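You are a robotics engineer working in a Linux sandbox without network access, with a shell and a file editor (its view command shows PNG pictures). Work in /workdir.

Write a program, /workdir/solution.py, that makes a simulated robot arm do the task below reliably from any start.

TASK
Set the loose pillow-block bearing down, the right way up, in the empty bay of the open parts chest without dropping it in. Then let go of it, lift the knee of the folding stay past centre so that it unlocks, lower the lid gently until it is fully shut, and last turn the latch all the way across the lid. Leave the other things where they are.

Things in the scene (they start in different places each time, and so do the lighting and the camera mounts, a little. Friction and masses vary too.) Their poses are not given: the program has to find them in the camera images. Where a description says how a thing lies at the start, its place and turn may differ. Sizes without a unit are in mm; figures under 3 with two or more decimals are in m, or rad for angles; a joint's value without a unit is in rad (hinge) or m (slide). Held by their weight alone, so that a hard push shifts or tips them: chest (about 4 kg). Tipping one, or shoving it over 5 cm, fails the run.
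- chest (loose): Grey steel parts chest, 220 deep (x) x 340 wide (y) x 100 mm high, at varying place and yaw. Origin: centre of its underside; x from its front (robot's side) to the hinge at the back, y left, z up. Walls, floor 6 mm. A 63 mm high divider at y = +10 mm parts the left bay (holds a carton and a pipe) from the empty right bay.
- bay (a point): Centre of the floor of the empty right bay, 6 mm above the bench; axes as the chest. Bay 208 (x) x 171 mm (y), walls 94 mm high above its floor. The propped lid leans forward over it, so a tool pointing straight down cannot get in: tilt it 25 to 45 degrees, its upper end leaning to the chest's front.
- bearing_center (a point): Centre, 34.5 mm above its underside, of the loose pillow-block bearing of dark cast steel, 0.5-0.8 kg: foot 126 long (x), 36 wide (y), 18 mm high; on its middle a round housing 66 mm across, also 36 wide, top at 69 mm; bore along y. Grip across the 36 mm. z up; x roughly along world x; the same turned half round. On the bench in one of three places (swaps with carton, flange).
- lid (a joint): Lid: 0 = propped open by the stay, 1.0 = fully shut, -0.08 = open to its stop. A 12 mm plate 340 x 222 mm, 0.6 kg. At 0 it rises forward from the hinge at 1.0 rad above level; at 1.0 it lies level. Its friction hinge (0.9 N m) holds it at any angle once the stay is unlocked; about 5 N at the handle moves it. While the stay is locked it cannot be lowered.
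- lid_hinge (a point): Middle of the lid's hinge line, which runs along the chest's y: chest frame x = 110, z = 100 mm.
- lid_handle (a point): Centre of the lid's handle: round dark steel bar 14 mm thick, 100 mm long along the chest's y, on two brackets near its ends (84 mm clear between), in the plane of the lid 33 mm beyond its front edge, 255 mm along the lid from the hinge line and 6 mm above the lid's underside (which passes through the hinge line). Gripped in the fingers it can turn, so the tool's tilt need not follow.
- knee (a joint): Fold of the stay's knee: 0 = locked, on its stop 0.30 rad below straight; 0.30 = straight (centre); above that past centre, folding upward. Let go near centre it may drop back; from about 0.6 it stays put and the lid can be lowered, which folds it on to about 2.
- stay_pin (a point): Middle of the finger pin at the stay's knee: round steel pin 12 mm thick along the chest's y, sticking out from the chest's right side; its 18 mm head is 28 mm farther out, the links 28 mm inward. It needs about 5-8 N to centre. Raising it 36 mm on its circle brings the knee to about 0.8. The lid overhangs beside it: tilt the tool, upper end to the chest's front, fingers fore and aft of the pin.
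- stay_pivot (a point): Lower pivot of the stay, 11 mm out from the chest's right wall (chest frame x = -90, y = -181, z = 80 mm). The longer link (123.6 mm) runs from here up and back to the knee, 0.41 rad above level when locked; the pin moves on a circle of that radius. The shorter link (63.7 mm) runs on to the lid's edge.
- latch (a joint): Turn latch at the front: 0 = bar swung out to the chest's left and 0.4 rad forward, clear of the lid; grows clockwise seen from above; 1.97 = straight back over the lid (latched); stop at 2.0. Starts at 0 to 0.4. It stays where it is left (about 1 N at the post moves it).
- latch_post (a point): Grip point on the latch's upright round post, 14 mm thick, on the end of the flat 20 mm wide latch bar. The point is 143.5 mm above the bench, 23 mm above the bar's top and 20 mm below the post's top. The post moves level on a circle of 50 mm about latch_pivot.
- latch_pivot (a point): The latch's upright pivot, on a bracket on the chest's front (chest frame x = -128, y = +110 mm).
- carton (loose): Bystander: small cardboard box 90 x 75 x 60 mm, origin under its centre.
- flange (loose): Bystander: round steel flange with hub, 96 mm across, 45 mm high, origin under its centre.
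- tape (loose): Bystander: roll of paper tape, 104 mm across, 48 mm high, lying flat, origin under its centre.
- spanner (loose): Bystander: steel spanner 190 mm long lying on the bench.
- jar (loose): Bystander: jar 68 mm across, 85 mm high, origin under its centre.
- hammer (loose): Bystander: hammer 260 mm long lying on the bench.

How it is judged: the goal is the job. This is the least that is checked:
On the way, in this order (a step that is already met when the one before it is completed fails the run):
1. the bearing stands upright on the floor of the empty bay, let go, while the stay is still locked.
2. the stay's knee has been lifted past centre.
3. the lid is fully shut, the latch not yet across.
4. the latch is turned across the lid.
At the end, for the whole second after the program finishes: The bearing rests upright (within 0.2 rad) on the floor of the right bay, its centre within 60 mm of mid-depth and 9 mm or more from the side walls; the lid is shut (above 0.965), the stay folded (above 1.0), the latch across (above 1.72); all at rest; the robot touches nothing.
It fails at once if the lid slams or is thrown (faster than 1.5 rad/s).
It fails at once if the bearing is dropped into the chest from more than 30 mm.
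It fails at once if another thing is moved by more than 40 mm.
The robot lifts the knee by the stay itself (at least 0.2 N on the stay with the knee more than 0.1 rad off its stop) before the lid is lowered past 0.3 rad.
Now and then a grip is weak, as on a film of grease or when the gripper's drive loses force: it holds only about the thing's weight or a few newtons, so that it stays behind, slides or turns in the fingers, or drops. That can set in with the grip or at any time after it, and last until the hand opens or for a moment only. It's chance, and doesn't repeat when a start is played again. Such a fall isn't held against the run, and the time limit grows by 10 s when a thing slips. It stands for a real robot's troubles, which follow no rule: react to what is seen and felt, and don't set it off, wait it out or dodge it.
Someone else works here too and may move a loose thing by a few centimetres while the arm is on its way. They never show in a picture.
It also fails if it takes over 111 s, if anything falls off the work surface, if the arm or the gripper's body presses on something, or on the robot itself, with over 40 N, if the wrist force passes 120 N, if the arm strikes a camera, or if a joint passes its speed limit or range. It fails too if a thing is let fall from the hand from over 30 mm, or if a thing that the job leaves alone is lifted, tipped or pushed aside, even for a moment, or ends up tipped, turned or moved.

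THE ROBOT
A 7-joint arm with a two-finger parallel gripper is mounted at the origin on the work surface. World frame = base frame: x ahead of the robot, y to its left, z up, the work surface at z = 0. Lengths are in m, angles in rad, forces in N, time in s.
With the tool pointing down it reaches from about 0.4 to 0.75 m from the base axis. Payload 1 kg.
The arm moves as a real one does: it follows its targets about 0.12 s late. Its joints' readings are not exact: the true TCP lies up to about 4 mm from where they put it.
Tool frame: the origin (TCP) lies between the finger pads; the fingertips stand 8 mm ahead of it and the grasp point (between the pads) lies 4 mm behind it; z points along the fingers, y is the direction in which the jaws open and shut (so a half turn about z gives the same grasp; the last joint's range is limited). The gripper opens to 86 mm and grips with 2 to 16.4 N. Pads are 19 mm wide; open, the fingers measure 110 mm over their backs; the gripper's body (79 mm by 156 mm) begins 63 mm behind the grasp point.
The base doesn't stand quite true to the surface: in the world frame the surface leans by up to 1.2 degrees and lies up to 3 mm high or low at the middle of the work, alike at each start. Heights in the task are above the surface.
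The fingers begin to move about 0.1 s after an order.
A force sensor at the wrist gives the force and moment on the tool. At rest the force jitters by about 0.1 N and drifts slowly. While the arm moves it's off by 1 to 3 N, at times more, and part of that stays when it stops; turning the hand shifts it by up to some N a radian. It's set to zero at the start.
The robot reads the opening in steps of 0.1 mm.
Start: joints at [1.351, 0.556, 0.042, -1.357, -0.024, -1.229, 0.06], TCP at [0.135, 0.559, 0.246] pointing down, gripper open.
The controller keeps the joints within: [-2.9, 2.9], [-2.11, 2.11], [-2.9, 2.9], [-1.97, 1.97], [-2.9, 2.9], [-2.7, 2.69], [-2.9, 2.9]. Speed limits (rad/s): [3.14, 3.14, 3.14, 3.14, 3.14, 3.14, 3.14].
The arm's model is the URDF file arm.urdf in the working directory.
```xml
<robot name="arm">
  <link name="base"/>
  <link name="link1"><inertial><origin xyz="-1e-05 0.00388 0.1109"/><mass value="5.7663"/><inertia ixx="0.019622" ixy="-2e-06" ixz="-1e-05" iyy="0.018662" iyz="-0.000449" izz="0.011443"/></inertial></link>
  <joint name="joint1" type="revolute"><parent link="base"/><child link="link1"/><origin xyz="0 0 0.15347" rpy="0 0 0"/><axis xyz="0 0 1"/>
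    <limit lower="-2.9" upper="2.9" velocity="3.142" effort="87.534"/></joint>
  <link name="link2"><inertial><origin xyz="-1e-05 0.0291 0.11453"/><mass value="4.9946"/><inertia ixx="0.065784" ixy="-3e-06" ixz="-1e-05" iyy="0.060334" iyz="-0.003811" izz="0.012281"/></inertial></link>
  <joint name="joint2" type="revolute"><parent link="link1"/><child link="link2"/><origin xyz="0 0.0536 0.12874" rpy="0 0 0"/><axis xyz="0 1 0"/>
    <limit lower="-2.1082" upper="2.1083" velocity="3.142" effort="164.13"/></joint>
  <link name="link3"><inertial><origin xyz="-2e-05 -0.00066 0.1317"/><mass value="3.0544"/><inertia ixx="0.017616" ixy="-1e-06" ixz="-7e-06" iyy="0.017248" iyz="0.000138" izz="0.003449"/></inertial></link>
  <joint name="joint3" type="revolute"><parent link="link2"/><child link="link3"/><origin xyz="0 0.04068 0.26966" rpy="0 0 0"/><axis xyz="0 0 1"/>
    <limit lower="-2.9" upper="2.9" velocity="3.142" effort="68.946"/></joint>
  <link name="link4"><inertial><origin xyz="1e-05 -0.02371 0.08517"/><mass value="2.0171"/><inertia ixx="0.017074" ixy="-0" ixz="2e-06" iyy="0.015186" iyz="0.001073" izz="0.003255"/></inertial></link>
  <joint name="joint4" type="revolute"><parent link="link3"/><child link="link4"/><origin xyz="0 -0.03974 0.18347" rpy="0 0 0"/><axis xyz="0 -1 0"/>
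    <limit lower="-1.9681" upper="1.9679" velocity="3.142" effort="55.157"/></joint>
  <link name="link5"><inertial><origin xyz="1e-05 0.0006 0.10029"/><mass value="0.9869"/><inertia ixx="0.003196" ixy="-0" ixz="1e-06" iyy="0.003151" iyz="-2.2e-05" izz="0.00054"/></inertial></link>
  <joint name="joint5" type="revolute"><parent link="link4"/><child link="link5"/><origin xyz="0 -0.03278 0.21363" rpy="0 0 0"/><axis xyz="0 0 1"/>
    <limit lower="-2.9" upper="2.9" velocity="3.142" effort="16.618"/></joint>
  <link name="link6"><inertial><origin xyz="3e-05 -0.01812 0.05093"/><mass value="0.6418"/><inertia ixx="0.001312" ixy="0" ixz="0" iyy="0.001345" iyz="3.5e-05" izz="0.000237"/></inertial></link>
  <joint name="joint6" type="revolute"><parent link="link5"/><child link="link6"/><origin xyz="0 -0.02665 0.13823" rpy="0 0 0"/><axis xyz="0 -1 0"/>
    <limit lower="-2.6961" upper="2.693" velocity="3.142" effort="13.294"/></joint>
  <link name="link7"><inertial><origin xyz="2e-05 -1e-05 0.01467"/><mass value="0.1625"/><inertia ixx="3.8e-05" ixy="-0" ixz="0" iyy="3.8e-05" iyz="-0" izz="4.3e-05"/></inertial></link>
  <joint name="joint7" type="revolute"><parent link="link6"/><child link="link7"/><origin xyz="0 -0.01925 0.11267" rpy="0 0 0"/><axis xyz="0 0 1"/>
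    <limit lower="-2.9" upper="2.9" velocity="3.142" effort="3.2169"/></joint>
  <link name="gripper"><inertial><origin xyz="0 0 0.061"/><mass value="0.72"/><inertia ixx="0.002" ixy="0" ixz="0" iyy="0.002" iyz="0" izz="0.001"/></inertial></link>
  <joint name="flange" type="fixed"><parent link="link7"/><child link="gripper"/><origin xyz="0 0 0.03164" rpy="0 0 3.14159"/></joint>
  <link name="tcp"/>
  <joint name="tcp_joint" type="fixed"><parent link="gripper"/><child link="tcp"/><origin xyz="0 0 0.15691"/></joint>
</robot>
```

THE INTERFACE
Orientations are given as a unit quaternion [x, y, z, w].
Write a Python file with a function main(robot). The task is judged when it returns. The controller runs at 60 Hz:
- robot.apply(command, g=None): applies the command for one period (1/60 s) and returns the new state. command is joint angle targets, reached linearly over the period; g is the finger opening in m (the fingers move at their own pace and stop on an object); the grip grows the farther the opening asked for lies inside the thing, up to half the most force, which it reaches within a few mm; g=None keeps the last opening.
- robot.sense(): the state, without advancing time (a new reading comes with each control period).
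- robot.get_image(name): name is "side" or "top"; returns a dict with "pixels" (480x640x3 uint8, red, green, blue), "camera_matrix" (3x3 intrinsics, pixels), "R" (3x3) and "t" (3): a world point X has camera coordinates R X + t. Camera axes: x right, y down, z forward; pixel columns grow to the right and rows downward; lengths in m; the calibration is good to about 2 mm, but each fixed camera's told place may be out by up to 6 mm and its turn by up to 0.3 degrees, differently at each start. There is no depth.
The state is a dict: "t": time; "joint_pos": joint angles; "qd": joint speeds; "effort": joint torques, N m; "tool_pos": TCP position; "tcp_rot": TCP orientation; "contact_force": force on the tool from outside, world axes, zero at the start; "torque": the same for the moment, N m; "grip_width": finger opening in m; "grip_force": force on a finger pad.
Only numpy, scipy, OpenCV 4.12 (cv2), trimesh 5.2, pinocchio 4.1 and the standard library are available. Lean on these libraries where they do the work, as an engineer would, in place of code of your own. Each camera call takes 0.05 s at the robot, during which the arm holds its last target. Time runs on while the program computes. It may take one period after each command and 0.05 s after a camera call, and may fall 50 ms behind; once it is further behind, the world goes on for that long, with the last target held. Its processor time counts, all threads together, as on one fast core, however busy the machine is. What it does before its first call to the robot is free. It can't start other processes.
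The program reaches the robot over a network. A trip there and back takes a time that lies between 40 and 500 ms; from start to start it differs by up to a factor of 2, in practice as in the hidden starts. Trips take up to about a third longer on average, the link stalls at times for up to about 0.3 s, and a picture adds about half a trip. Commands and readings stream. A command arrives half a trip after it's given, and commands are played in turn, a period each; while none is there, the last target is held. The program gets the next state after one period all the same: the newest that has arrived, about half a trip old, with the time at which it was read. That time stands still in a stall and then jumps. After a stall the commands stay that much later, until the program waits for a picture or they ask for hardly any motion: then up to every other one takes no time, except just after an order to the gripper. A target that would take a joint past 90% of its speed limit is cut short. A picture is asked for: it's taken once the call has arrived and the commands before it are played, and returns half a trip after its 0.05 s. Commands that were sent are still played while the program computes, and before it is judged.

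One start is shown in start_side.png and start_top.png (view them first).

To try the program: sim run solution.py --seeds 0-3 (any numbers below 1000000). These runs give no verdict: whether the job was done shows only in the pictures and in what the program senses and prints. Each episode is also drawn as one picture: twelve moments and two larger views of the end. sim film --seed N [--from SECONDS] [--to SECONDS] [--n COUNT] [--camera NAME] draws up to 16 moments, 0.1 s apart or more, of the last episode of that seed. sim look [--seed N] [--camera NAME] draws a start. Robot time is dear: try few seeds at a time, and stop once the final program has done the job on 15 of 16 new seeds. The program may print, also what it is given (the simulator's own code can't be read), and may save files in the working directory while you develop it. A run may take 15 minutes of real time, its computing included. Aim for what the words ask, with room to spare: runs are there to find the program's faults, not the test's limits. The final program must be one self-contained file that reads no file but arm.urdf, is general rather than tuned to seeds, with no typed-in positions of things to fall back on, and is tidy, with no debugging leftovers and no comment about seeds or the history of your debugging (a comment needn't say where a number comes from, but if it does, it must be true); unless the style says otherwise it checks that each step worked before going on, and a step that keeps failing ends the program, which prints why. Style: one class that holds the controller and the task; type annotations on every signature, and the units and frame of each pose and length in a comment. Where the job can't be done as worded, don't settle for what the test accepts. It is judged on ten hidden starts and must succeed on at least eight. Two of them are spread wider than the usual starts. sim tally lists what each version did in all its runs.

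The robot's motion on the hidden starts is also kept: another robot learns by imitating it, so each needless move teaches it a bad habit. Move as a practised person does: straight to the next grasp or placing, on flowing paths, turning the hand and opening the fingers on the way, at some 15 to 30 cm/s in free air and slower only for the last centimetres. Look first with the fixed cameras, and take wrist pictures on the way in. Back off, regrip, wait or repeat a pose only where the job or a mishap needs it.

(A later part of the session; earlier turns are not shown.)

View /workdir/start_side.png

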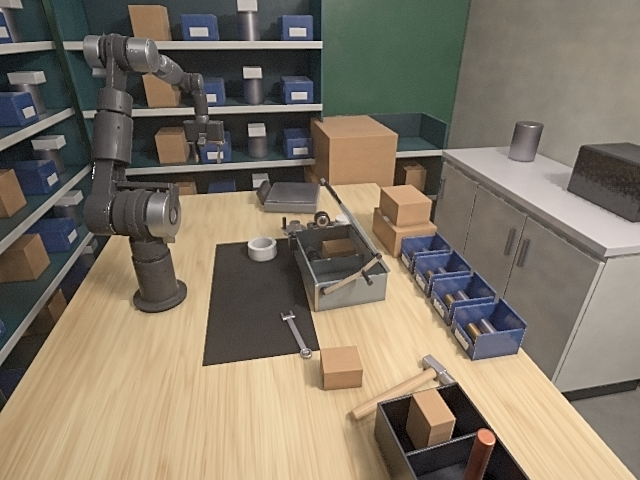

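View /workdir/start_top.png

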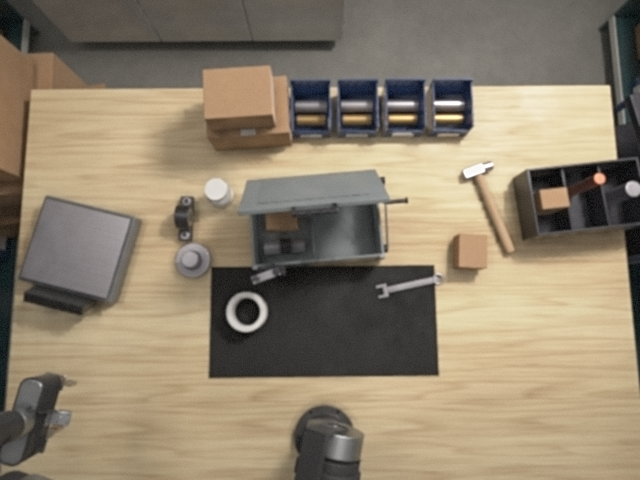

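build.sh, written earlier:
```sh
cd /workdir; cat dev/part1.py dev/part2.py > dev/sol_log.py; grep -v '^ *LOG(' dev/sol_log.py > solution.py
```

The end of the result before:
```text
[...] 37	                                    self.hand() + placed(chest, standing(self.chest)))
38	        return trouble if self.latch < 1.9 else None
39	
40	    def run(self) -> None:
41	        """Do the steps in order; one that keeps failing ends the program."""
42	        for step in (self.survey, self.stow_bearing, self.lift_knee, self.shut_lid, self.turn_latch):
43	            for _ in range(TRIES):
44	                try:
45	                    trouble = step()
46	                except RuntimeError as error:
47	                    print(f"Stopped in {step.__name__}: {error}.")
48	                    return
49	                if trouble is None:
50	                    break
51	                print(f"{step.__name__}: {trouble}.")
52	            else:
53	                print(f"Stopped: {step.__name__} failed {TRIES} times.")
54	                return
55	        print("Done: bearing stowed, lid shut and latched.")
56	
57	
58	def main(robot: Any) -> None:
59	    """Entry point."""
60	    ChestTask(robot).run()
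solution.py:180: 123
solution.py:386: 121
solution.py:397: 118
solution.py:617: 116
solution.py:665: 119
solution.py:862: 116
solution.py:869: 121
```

```bash
cd /workdir && cat -n dev/part1.py
```

```bash
cd /workdir && cat -n dev/part2.py | sed -n 1,330p
```

```bash
cd /workdir && cat -n dev/part2.py | sed -n '331,$p'; cat dev/build.sh
```

```text
     1	"""Put the bearing in the parts chest, unlock the stay, shut the lid and latch it.
     2	
     3	Units: m, rad, N and s throughout; image positions are in pixels.
     4	Frames: "world" is the robot's base frame; "bench" is the work surface (z = 0 on it); "chest" has
     5	its origin under the chest's centre, x towards the hinge, y left, z up; "tool" is the TCP frame.
     6	A Frame is a 4x4 transform. A Spot is (x, y, yaw) of a thing standing in the bench frame.
     7	"""
     8	from collections.abc import Callable, Sequence
     9	from itertools import combinations, product
    10	from operator import itemgetter
    11	from typing import Any
    12	
    13	import cv2
    14	import numpy as np
    15	import pinocchio as pin
    16	import trimesh
    17	from scipy.ndimage import convolve1d
    18	from scipy.optimize import least_squares
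    19	from scipy.spatial.transform import Rotation
    20	
    21	Array = np.ndarray
    22	Frame = np.ndarray
    23	Spot = np.ndarray
    24	Solid = dict[str, Any]                # a convex part's edge samples and face planes, own frame
    25	Model = list[tuple[Solid, Frame]]     # solids, each with its pose in the frame of the thing
    26	View = dict[str, Any]                 # a picture, its camera, and where the arm covers it
    27	
    28	cv2.setNumThreads(1)
    29	first = itemgetter(0)
    30	
    31	
    32	def frame(xyz: Sequence[float] = (0, 0, 0), rotvec: Sequence[float] = (0, 0, 0)) -> Frame:
    33	    """Transform from a translation (m) and a rotation vector (rad)."""
    34	    return pin.SE3(pin.exp3(np.array(rotvec, float)), np.array(xyz, float)).homogeneous
    35	
    36	
    37	def carry(pose: Frame, points: Array) -> Array:
    38	    """Points (m) given in the frame `pose`, expressed in its parent frame."""
    39	    return np.asarray(points) @ pose[:3, :3].T + pose[:3, 3]
    40	
    41	
    42	# The bench in the world frame, measured from the heights at which things are seen to stand on it.
    43	BENCH = frame((0, 0, -0.0075), (-0.0138, -0.0085, 0))
    44	
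    45	
    46	def placed(model: Model, pose: Frame) -> Model:
    47	    """A model moved into the parent frame of `pose`."""
    48	    return [(part, pose @ at) for part, at in model]
    49	
    50	
    51	def standing(spot: Spot) -> Frame:
    52	    """World pose of a thing that stands on the bench at `spot`."""
    53	    return BENCH @ frame((spot[0], spot[1], 0), (0, 0, spot[2]))
    54	
    55	
    56	# ---------------------------------------------------------------- shapes of the things
    57	
    58	# Chest frame, m.
    59	HINGE = np.array([0.110, 0.0, 0.100])
    60	STAY_PIVOT = np.array([-0.090, -0.181, 0.080])
    61	LATCH_PIVOT = np.array([-0.128, 0.110, 0.0])
    62	STAY_LINK = 0.1236      # m, lower pivot to knee
    63	SHORT_LINK = 0.0637     # m, knee to lid
    64	STAY_LOCKED = 0.41      # rad, the long link above level while locked
    65	LATCH_RADIUS = 0.050    # m, pivot to post
    66	LID_LUG = np.array([-0.080, -0.181, 0.006])     # m, lid frame, where the short link ends
    67	
    68	
    69	def lid_frame(lid: float) -> Frame:
    70	    """The lid in the chest frame (origin on the hinge, -x along the lid); lid = 1 rad is shut."""
    71	    return frame(HINGE, (0, 1 - lid, 0))
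    72	
    73	
    74	def stay_frame(rise: float) -> Frame:
    75	    """The long link in the chest frame (x from pivot to knee), `rise` rad above level."""
    76	    return frame(STAY_PIVOT, (0, -rise, 0))
    77	
    78	
    79	def latch_frame(latch: float) -> Frame:
    80	    """The latch in the chest frame (x from pivot to post) at joint value `latch` rad."""
    81	    return frame(LATCH_PIVOT, (0, 0, 1.97 - latch))
    82	
    83	
    84	def lid_for(rise: float) -> float:
    85	    """The lid's joint value (rad) when the stay's long link stands `rise` rad above level."""
    86	    dx, _, dz = carry(stay_frame(rise), (STAY_LINK, 0, 0)) - HINGE
    87	    span, lug = np.hypot(dx, dz), np.hypot(LID_LUG[0], LID_LUG[2])
    88	    angle = np.arctan2(dz, -dx) + np.arccos((lug ** 2 + span ** 2 - SHORT_LINK ** 2) / (2 * lug * span))
    89	    return float(1 - angle + np.arctan2(LID_LUG[2], -LID_LUG[0]))
    90	
    91	
    92	def rise_for(lid: float) -> float:
    93	    """The long link's rise (rad above level) with the knee past centre and the lid at `lid` rad."""
    94	    dx, _, dz = carry(lid_frame(lid), LID_LUG) - STAY_PIVOT
    95	    span = np.hypot(dx, dz)
    96	    cosine = (STAY_LINK ** 2 + span ** 2 - SHORT_LINK ** 2) / (2 * STAY_LINK * span)
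    97	    return float(np.arctan2(dz, dx) + np.arccos(min(cosine, 1.0)))
    98	
    99	
   100	def solid(mesh: trimesh.Trimesh, tone: int, spacing: float) -> Solid:
   101	    """Sample a convex mesh's edges every `spacing` m.
   102	
   103	    Tone: negative for a dark part, positive for a bright one, 0 for either; its size is a weight.
   104	    """
   105	    real = mesh.face_adjacency_angles > 0.01
   106	    ends = mesh.vertices[mesh.face_adjacency_edges[real]]
   107	    span = ends[:, 1] - ends[:, 0]
   108	    length = np.linalg.norm(span, axis=1)
   109	    count = np.maximum(np.round(length / spacing), 1).astype(int)
   110	    edge = np.repeat(np.arange(len(ends)), count)
   111	    share = np.concatenate([(np.arange(n) + 0.5) / n for n in count])
   112	    offsets = -(mesh.face_normals * mesh.triangles_center).sum(1)
   113	    return {"points": ends[edge, 0] + share[:, None] * span[edge],
   114	            "tangents": (span / length[:, None])[edge],
   115	            "normals": mesh.face_normals[mesh.face_adjacency[real]][edge],
   116	            "planes": np.unique(np.c_[mesh.face_normals, offsets].round(6), axis=0),
   117	            "centre": mesh.bounds.mean(0), "tone": tone}
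   118	
   119	
   120	def box(low: Sequence[float], high: Sequence[float], tone: int = 0, spacing: float = 0.012) -> Solid:
   121	    """Box between two corners (m)."""
   122	    return solid(trimesh.creation.box(bounds=[low, high]), tone, spacing)
   123	
   124	
   125	def rod(start: Sequence[float], end: Sequence[float], radius: float, tone: int,
   126	        sides: int = 12) -> Solid:
   127	    """Cylinder between two points (m)."""
   128	    return solid(trimesh.creation.cylinder(radius, segment=[start, end], sections=sides), tone, 0.005)
   129	
   130	
   131	HERE = np.eye(4)
   132	WALLS = [(part, HERE) for part in (
   133	    box((-.110, -.170, 0), (-.104, .170, .1)), box((.104, -.170, 0), (.110, .170, .1)),
   134	    box((-.110, -.170, 0), (.110, -.164, .1)), box((-.110, .164, 0), (.110, .170, .1)),
   135	    box((-.107, -.167, .001), (.107, .167, .006)), box((-.104, .007, .001), (.104, .013, .065)))]
   136	LID = [box((-.222, -.170, 0), (0, .170, .012)), rod((-.255, -.05, .006), (-.255, .05, .006), .007, -1)]
   137	PIN = [rod((STAY_LINK, -.004, 0), (STAY_LINK, -.054, 0), .006, -1),
   138	       rod((STAY_LINK, -.054, 0), (STAY_LINK, -.058, 0), .008, -1)]
   139	LOWER_LINK = box((0, -.002, -.007), (STAY_LINK, .002, .007), 0, 0.006)
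   140	UPPER_LINK = box((0, -.002, -.007), (SHORT_LINK, .002, .007), 0, 0.006)
   141	LATCH = [rod((LATCH_RADIUS, 0, .1205), (LATCH_RADIUS, 0, .1635), .007, -1),
   142	         box((0, -.010, .1155), (LATCH_RADIUS + .010, .010, .1205), 0, 0.005)]
   143	BRACKET = box((-.142, .096, .050), (-.110, .124, .126))
   144	# The bearing's washers, ring and holes count most: unlike its outline they also show on a dark mat.
   145	WASHER_X, WASHER_Z = 0.048, 0.019       # m, bearing frame
   146	BEARING = [(part, HERE) for part in (
   147	    box((-.063, -.018, 0), (.063, .018, .018), -1, 0.006),
   148	    rod((0, -.018, .036), (0, .018, .036), .033, -1, 24),
   149	    rod((0, -.0185, .036), (0, .0185, .036), .024, 2, 16), rod((0, -.019, .036), (0, .019, .036), .012, -2),
   150	    *(rod((x, 0, .018), (x, 0, WASHER_Z), .0115, 3) for x in (-WASHER_X, WASHER_X)),
   151	    *(rod((x, 0, WASHER_Z), (x, 0, WASHER_Z + .0005), .0055, -3) for x in (-WASHER_X, WASHER_X)))]
   152	ROBOT_BASE = [(rod((0, 0, -.003), (0, 0, .007), .079, -1, 48), HERE),
   153	              (rod((0, 0, .007), (0, 0, .147), .052, -1, 48), HERE)]
   154	
   155	
   156	def latch_model(latch: float) -> Model:
   157	    """The latch's bar and post in the chest frame at joint value `latch` rad."""
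   158	    return [(part, latch_frame(latch)) for part in LATCH]
   159	
   160	
   161	def linkage(rise: float, lid: float) -> Model:
   162	    """The stay and the lid in the chest frame, at a rise of the long link and a lid value (rad)."""
   163	    knee = carry(stay_frame(rise), (STAY_LINK, 0, 0))
   164	    dx, _, dz = carry(lid_frame(lid), LID_LUG) - knee
   165	    return ([(part, stay_frame(rise)) for part in (*PIN, LOWER_LINK)] + [(part, lid_frame(lid)) for part in LID]
   166	            + [(UPPER_LINK, frame(knee, (0, -np.arctan2(dz, dx), 0)))])
   167	
   168	
   169	def propped(rise: float) -> Model:
   170	    """The linkage with the lid still up and the long link `rise` rad above level."""
   171	    return linkage(rise, lid_for(rise))
   172	
   173	
   174	def folded(lid: float) -> Model:
   175	    """The linkage with the knee past centre and the lid at joint value `lid` rad."""
   176	    return linkage(rise_for(lid), lid)
   177	
   178	
   179	# For finding the chest. The thin links are left out: their edges are too close together to tell apart.
   180	OPEN_CHEST = WALLS + [(part, at) for part, at in propped(STAY_LOCKED) if part is not LOWER_LINK and part is not UPPER_LINK]
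   181	
   182	
   183	# ---------------------------------------------------------------- fitting shapes to pictures
   184	
   185	def make_view(picture: dict[str, Any], correction: Frame) -> View:
   186	    """Colour gradients of a picture, and its camera with `correction` (camera frame) applied."""
   187	    lab = cv2.cvtColor(picture["pixels"], cv2.COLOR_RGB2Lab).astype(np.float32)
   188	    lab = cv2.GaussianBlur(lab * np.float32([0.4, 1.5, 1.5]), (0, 0), 0.6)
   189	    gx, gy = cv2.Sobel(lab, -1, 1, 0, scale=1 / 8), cv2.Sobel(lab, -1, 0, 1, scale=1 / 8)
   190	    return {"K": picture["camera_matrix"], "lightness": lab[..., 0], "gx": gx, "gy": gy,
   191	            "E": correction @ pin.SE3(picture["R"], picture["t"]).homogeneous,
   192	            "arm": np.zeros(lab.shape[:2], np.uint8)}
   193	
   194	
   195	def project(view: View, points: Array, correction: Frame = HERE) -> Array:
   196	    """Pixels of world points (m)."""
   197	    rays = carry(correction @ view["E"], points) @ view["K"].T
   198	    return rays[..., :2] / rays[..., 2:]
   199	
   200	
   201	def sample(image: Array, pixels: Array) -> Array:
   202	    """Values of an image at a (rows, columns, 2) array of pixel positions."""
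   203	    return cv2.remap(image, pixels.astype(np.float32), None, cv2.INTER_LINEAR)
   204	
   205	
   206	def outline(view: View, model: Model, pose: Frame, others: Model = ()) -> tuple[Array, Array, Array]:
   207	    """Edges of a model at world `pose` that the camera sees past itself and `others` (world).
   208	
   209	    Gives points (m, the model's frame), image normals pointing out of the solids, and tones.
   210	    """
   211	    eye = np.linalg.inv(view["E"] @ pose)[:3, 3]
   212	    rows = []
   213	    for part, at in model:
   214	        sight = carry(np.linalg.inv(at), eye) - part["points"]
   215	        facing = np.einsum("nij,nj->ni", part["normals"], sight) > 0
   216	        end_on = np.abs((part["tangents"] * sight).sum(1)) > 0.95 * np.linalg.norm(sight, axis=1)
   217	        seen = (facing[:, 0] != facing[:, 1] if part["tone"] else facing.any(1)) & ~end_on
   218	        points = part["points"][seen]
   219	        outward = part["normals"][seen].sum(1)
   220	        rows.append(np.c_[carry(at, points), carry(at, points + 1e-3 * part["tangents"][seen]),
   221	                          carry(at, points + 1e-3 * outward), np.full(len(points), part["tone"])])
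   222	    rows = np.vstack(rows)
   223	    for part, at in [*model, *((part, np.linalg.inv(pose) @ at) for part, at in others)]:
   224	        planes = part["planes"] @ np.linalg.inv(at)
   225	        depth = planes[:, :3] @ rows[:, :3].T + planes[:, 3:] + 2e-4
   226	        slope = planes[:, :3] @ (eye - rows[:, :3]).T + 1e-12
   227	        crossing = -depth / slope
   228	        enters = np.where(slope < 0, crossing, 0).max(0).clip(0)
   229	        rows = rows[enters >= np.where(slope > 0, crossing, 1).min(0)]
   230	    pixels, ahead, outside = (project(view, carry(pose, rows[:, i:i + 3])) for i in (0, 3, 6))
   231	    normals = (ahead - pixels)[:, ::-1] * (-1, 1)
   232	    normals /= np.linalg.norm(normals, axis=1, keepdims=True) + 1e-12
   233	    normals *= np.where(((outside - pixels) * normals).sum(1) < 0, -1, 1)[:, None]
   234	    column, row = np.round(pixels).clip(0, (639, 479)).astype(int).T
   235	    free = view["arm"][row, column] == 0
   236	    return rows[free, :3], normals[free], rows[free, 9]
   237	
   238	
   239	def edge_strength(view: View, pixels: Array, normals: Array, tones: Array) -> Array:
   240	    """How well (-1..1) each of n edges is borne out at each of its m trial pixels (n, m, 2)."""
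   241	    if not len(pixels):
   242	        return np.zeros(pixels.shape[:2])
   243	    gx, gy = sample(view["gx"], pixels), sample(view["gy"], pixels)
   244	    nx, ny = normals.astype(np.float32).T[..., None, None]
   245	    across, along = gx * nx + gy * ny, gy * nx - gx * ny
   246	    either = np.sqrt(np.einsum("nmc,nmc->nm", across, across))
   247	    slope = np.where(tones[:, None] == 0, either, -np.sign(tones)[:, None].astype(np.float32) * across[..., 0])
   248	    size = (np.abs(slope) - 0.7 * np.abs(along[..., 0])).clip(0)
   249	    size -= np.minimum(size, 2.5) * ((slope < 0) & (tones[:, None] == -1))     # a dark part may outshine the mat
   250	    return np.sign(slope) * size / (size + 3.0)
   251	
   252	
   253	def match(views: Sequence[View], model: Model, pose: Frame, others: Model = ()) -> float:
   254	    """Mean edge strength of a model at world `pose`, marked down when little of it is in sight."""
   255	    total, weight = 0.0, 15.0
   256	    for view in views:
   257	        points, normals, tones = outline(view, model, pose, others)
   258	        trials = project(view, carry(pose, points))[:, None] + normals[:, None] * np.c_[[-0.5, 0, 0.5]]
   259	        total += np.abs(tones).clip(1) @ edge_strength(view, trials, normals, tones).max(1)
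   260	        weight += np.abs(tones).clip(1).sum()
   261	    return float(total / weight)
   262	
   263	
   264	def sweep(view: View, model: Model, spots: Array, stride: int = 1, others: Model = ()) -> tuple[float, Spot]:
   265	    """The best score, and its spot, of a model tried at spots (n, 3) that differ little in yaw."""
   266	    points, normals, tones = (a[::stride] for a in outline(view, model, standing(spots.mean(0)), others))
   267	    camera = (view["K"] @ (view["E"] @ BENCH)[:3]).astype(np.float32)
   268	    (px, py, pz), (x, y, yaw) = points.astype(np.float32).T[..., None], spots.astype(np.float32).T
   269	    x, y = x + px * np.cos(yaw) - py * np.sin(yaw), y + px * np.sin(yaw) + py * np.cos(yaw)
   270	    u, v, w = (row[0] * x + row[1] * y + (row[2] * pz + row[3]) for row in camera)
   271	    weights = np.abs(tones).clip(1)
   272	    scores = weights @ edge_strength(view, np.dstack([u / w, v / w]), normals, tones) / (weights.sum() + 15)
   273	    return float(scores.max()), spots[scores.argmax()]
   274	
   275	
   276	def grid(centre: Spot, reach: Sequence[float], step: Sequence[float]) -> Array:
   277	    """Spots (n, 3) within `reach` of `centre`, `step` apart (each as m, m, rad)."""
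   278	    axes = [c + s * np.arange(-round(r / s), round(r / s) + 1) for c, r, s in zip(centre, reach, step)]
   279	    return np.stack(np.meshgrid(*axes), -1).reshape(-1, 3)
   280	
   281	
   282	def snap(view: View, model: Model, pose: Frame, reach: float, others: Model = ()) -> tuple[Array, ...]:
   283	    """Pair model edges with picture edges within `reach` px: points, pixels, normals, weights."""
   284	    points, normals, tones = outline(view, model, pose, others)
   285	    offsets = np.arange(-reach, reach + 0.1, 0.25)
   286	    trials = project(view, carry(pose, points))[:, None] + offsets[:, None] * normals[:, None]
   287	    strength = edge_strength(view, trials, normals, tones)
   288	    inner = strength[:, 1:-1]
   289	    peaks = inner.clip(0) * (inner >= strength[:, :-2]) * (inner > strength[:, 2:])
   290	    best = (peaks * np.exp(-0.5 * (offsets[1:-1] / reach) ** 2)).argmax(1)
   291	    every = np.arange(len(points))
   292	    return points, trials[every, best + 1], normals, peaks[every, best] * np.sqrt(np.abs(tones).clip(1))
   293	
   294	
   295	def misfit(view: View, pairs: tuple[Array, ...], pose: Frame, correction: Frame = HERE) -> Array:
   296	    """Weighted distances (px) between paired edges, with the model at world `pose`."""
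   297	    points, pixels, normals, weights = pairs
   298	    return ((project(view, carry(pose, points), correction) - pixels) * normals).sum(1) * weights
   299	
   300	
   301	def refine(views: Sequence[View], model: Model, spot: Spot, others: Model = ()) -> Spot:
   302	    """Improve a spot that is already right to about two pixels."""
   303	    start = spot
   304	    for reach in (3.0, 2.0, 1.5):
   305	        pairs = [snap(view, model, standing(spot), reach, others) for view in views]
   306	
   307	        def residuals(trial: Spot) -> Array:
   308	            pose = standing(trial)
   309	            return np.concatenate([*(misfit(v, p, pose) for v, p in zip(views, pairs)),
   310	                                   (trial - start) / (0.02, 0.02, 0.3)])
   311	
   312	        spot = least_squares(residuals, spot, loss="soft_l1", f_scale=0.3, max_nfev=5).x
   313	    return spot
   314	
   315	
   316	def find_chest(view: View, model: Model, centre: Spot, reach: Sequence[float]) -> Spot:
   317	    """Search one view for the chest within `reach` (m, m, rad) of `centre`, coarse to fine."""
   318	    soft = view | {key: cv2.GaussianBlur(view[key], (0, 0), 1.5) for key in ("gx", "gy")}
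   319	    spots = grid(centre, reach, (0.012, 0.012, 0.08))
   320	    _, spot = max((sweep(soft, model, spots[spots[:, 2] == yaw], 4) for yaw in np.unique(spots[:, 2])), key=first)
   321	    _, spot = sweep(view, model, grid(spot, (0.018, 0.018, 0.06), (0.003, 0.003, 0.02)), 2)
   322	    return refine([view], model, spot)
   323	
   324	
   325	def calibrate(views: Sequence[View], spots: Sequence[Spot]) -> tuple[Spot, list[Frame]]:
   326	    """Correct the cameras' told poses so that they agree on the chest and on the robot's base.
   327	
   328	    `spots` holds the chest as each view alone sees it. Gives its spot and the corrections.
   329	    """
   330	    model = OPEN_CHEST
   331	    spread = np.tile([0.003] * 3 + [0.002] * 3, len(views))   # m and rad, camera frame
   332	    pairs = [(snap(view, model, standing(spot), 1.5), snap(view, ROBOT_BASE, HERE, 4.0))
   333	             for view, spot in zip(views, spots)]
   334	
   335	    def corrections(x: Array) -> list[Frame]:
   336	        return [frame(c[:3], c[3:]) for c in x[3:].reshape(-1, 6)]
   337	
   338	    def residuals(x: Array) -> Array:
   339	        rows, pose = [x[3:] / spread], standing(x[:3])
   340	        for view, (chest, base), fix in zip(views, pairs, corrections(x)):
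   341	            rows += [misfit(view, chest, pose, fix), misfit(view, base, HERE, fix)]
   342	        return np.concatenate(rows)
   343	
   344	    x = np.r_[np.mean(spots, 0), 0 * spread]
   345	    for _ in range(2):
   346	        x = least_squares(residuals, x, loss="soft_l1", f_scale=0.7, x_scale=0.003, max_nfev=6).x
   347	        fixed = [view | {"E": fix @ view["E"]} for view, fix in zip(views, corrections(x))]
   348	        pairs = [(snap(view, model, standing(x[:3]), 1.5), snap(view, ROBOT_BASE, HERE, 2.0))
   349	                 for view in fixed]
   350	    return x[:3], corrections(x)
   351	
   352	
   353	def find_washers(top: View, centre: Spot, reach: Sequence[float], height: float) -> Array:
   354	    """Places (n, 2; m, bench), likeliest first, of even, bright rings `height` m above the bench."""
   355	    step = 0.002        # m per cell of the picture redrawn square to the bench
   356	    rows = 2 * round(reach[1] / step) + 1
   357	    cells = grid(centre, (*reach[:2], 0), (step, step, 1)).reshape(rows, -1, 3) * (1, 1, 0) + (0, 0, height)
   358	    flat = sample(top["lightness"], project(top, carry(BENCH, cells)))
   359	    radii = step * np.hypot(*np.mgrid[-8:9, -8:9])
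   360	    circles = [np.float32(np.abs(radii - radius) < 0.0011) for radius in (0.008, 0.014)]
   361	    ring, beyond = (cv2.filter2D(flat, -1, circle / circle.sum()) for circle in circles)
   362	    uneven = cv2.morphologyEx(flat, cv2.MORPH_GRADIENT, np.uint8(np.abs(radii - 0.008) < 0.0007))
   363	    alike = (ring - flat).clip(0) * (ring - beyond).clip(0) / (uneven + 5) ** 2
   364	    peaks = (alike == cv2.dilate(alike, np.ones((7, 7)))) & (alike > 0)
   365	    peaks[:8] = peaks[-8:] = peaks[:, :8] = peaks[:, -8:] = False
   366	    return cells[peaks][np.argsort(-alike[peaks]), :2]
   367	
   368	
   369	def find_bearing(views: Sequence[View], centre: Spot, reach: Sequence[float], others: Model,
   370	                 floor: float = 0.0) -> tuple[float, Spot]:
   371	    """Search within `reach` (m, m, rad) of `centre` for the bearing, upright `floor` m above the bench.
   372	
   373	    Washers in the first view, the top one, propose spots; all views judge them. Gives match and spot.
   374	    """
   375	    model = placed(BEARING, frame((0, 0, floor)))
   376	    washers = find_washers(views[0], centre, np.add(reach, WASHER_X), floor + WASHER_Z)[:8]
   377	    if not len(washers):
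   378	        return 0.0, centre
   379	    spots = []      # each with a bonus to its match
   380	    for one, other in combinations(washers, 2):
   381	        if abs(np.linalg.norm(one - other) - 2 * WASHER_X) < 0.007:
   382	            dx, dy = one - other
   383	            spots.append((0.08, np.r_[(one + other) / 2, np.arctan(dy / (dx + 1e-9))]))
   384	    turns = np.array_split(grid(centre, (0, 0, reach[2]), (1, 1, 0.04))[:, 2], max(round(reach[2] / 0.25), 1))
   385	    for washer, end in product(washers[:3], (-WASHER_X, WASHER_X)):      # the other washer may be hidden
   386	        tried = [sweep(views[0], model, np.c_[washer + end * np.c_[np.cos(yaws), np.sin(yaws)], yaws]) for yaws in turns]
   387	        spots.append((0.0, max(tried, key=first)[1]))
   388	    bonus, spot = max(spots, key=lambda s: s[0] + match(views, model, standing(s[1]), others))
   389	    spot = refine(views, model, spot, others)
   390	    return bonus + match(views, model, standing(spot), others), spot
   391	
   392	
   393	def refind_bearing(views: Sequence[View], was: Spot, others: Model, floor: float) -> tuple[float, Spot]:
   394	    """Search the few centimetres round where the bearing was, partly hidden as it may be."""
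   395	    model, spots = placed(BEARING, frame((0, 0, floor))), [was]
   396	    for view, turn in product(views, (0.0, -0.15, 0.15)):
   397	        spots.append(sweep(view, model, grid(was + (0, 0, turn), (0.051, 0.051, 0), (0.003, 0.003, 1)), 1, others)[1])
   398	    spot = max(spots, key=lambda s: match(views, model, standing(s), others) - 0.1 * abs(s[2] - was[2]))
   399	    spot = refine(views, model, spot, others)
   400	    return match(views, model, standing(spot), others), spot
   401	
   402	
   403	def find_joint(views: Sequence[View], shape: Callable[[float], Model], values: Array, chest: Spot,
   404	               others: Model) -> float:
   405	    """The value (rad) at which the moving parts that `shape` gives match the views best."""
   406	    pose = standing(chest)
   407	    return float(max(values, key=lambda value: match(views, shape(value), pose, others)))
```

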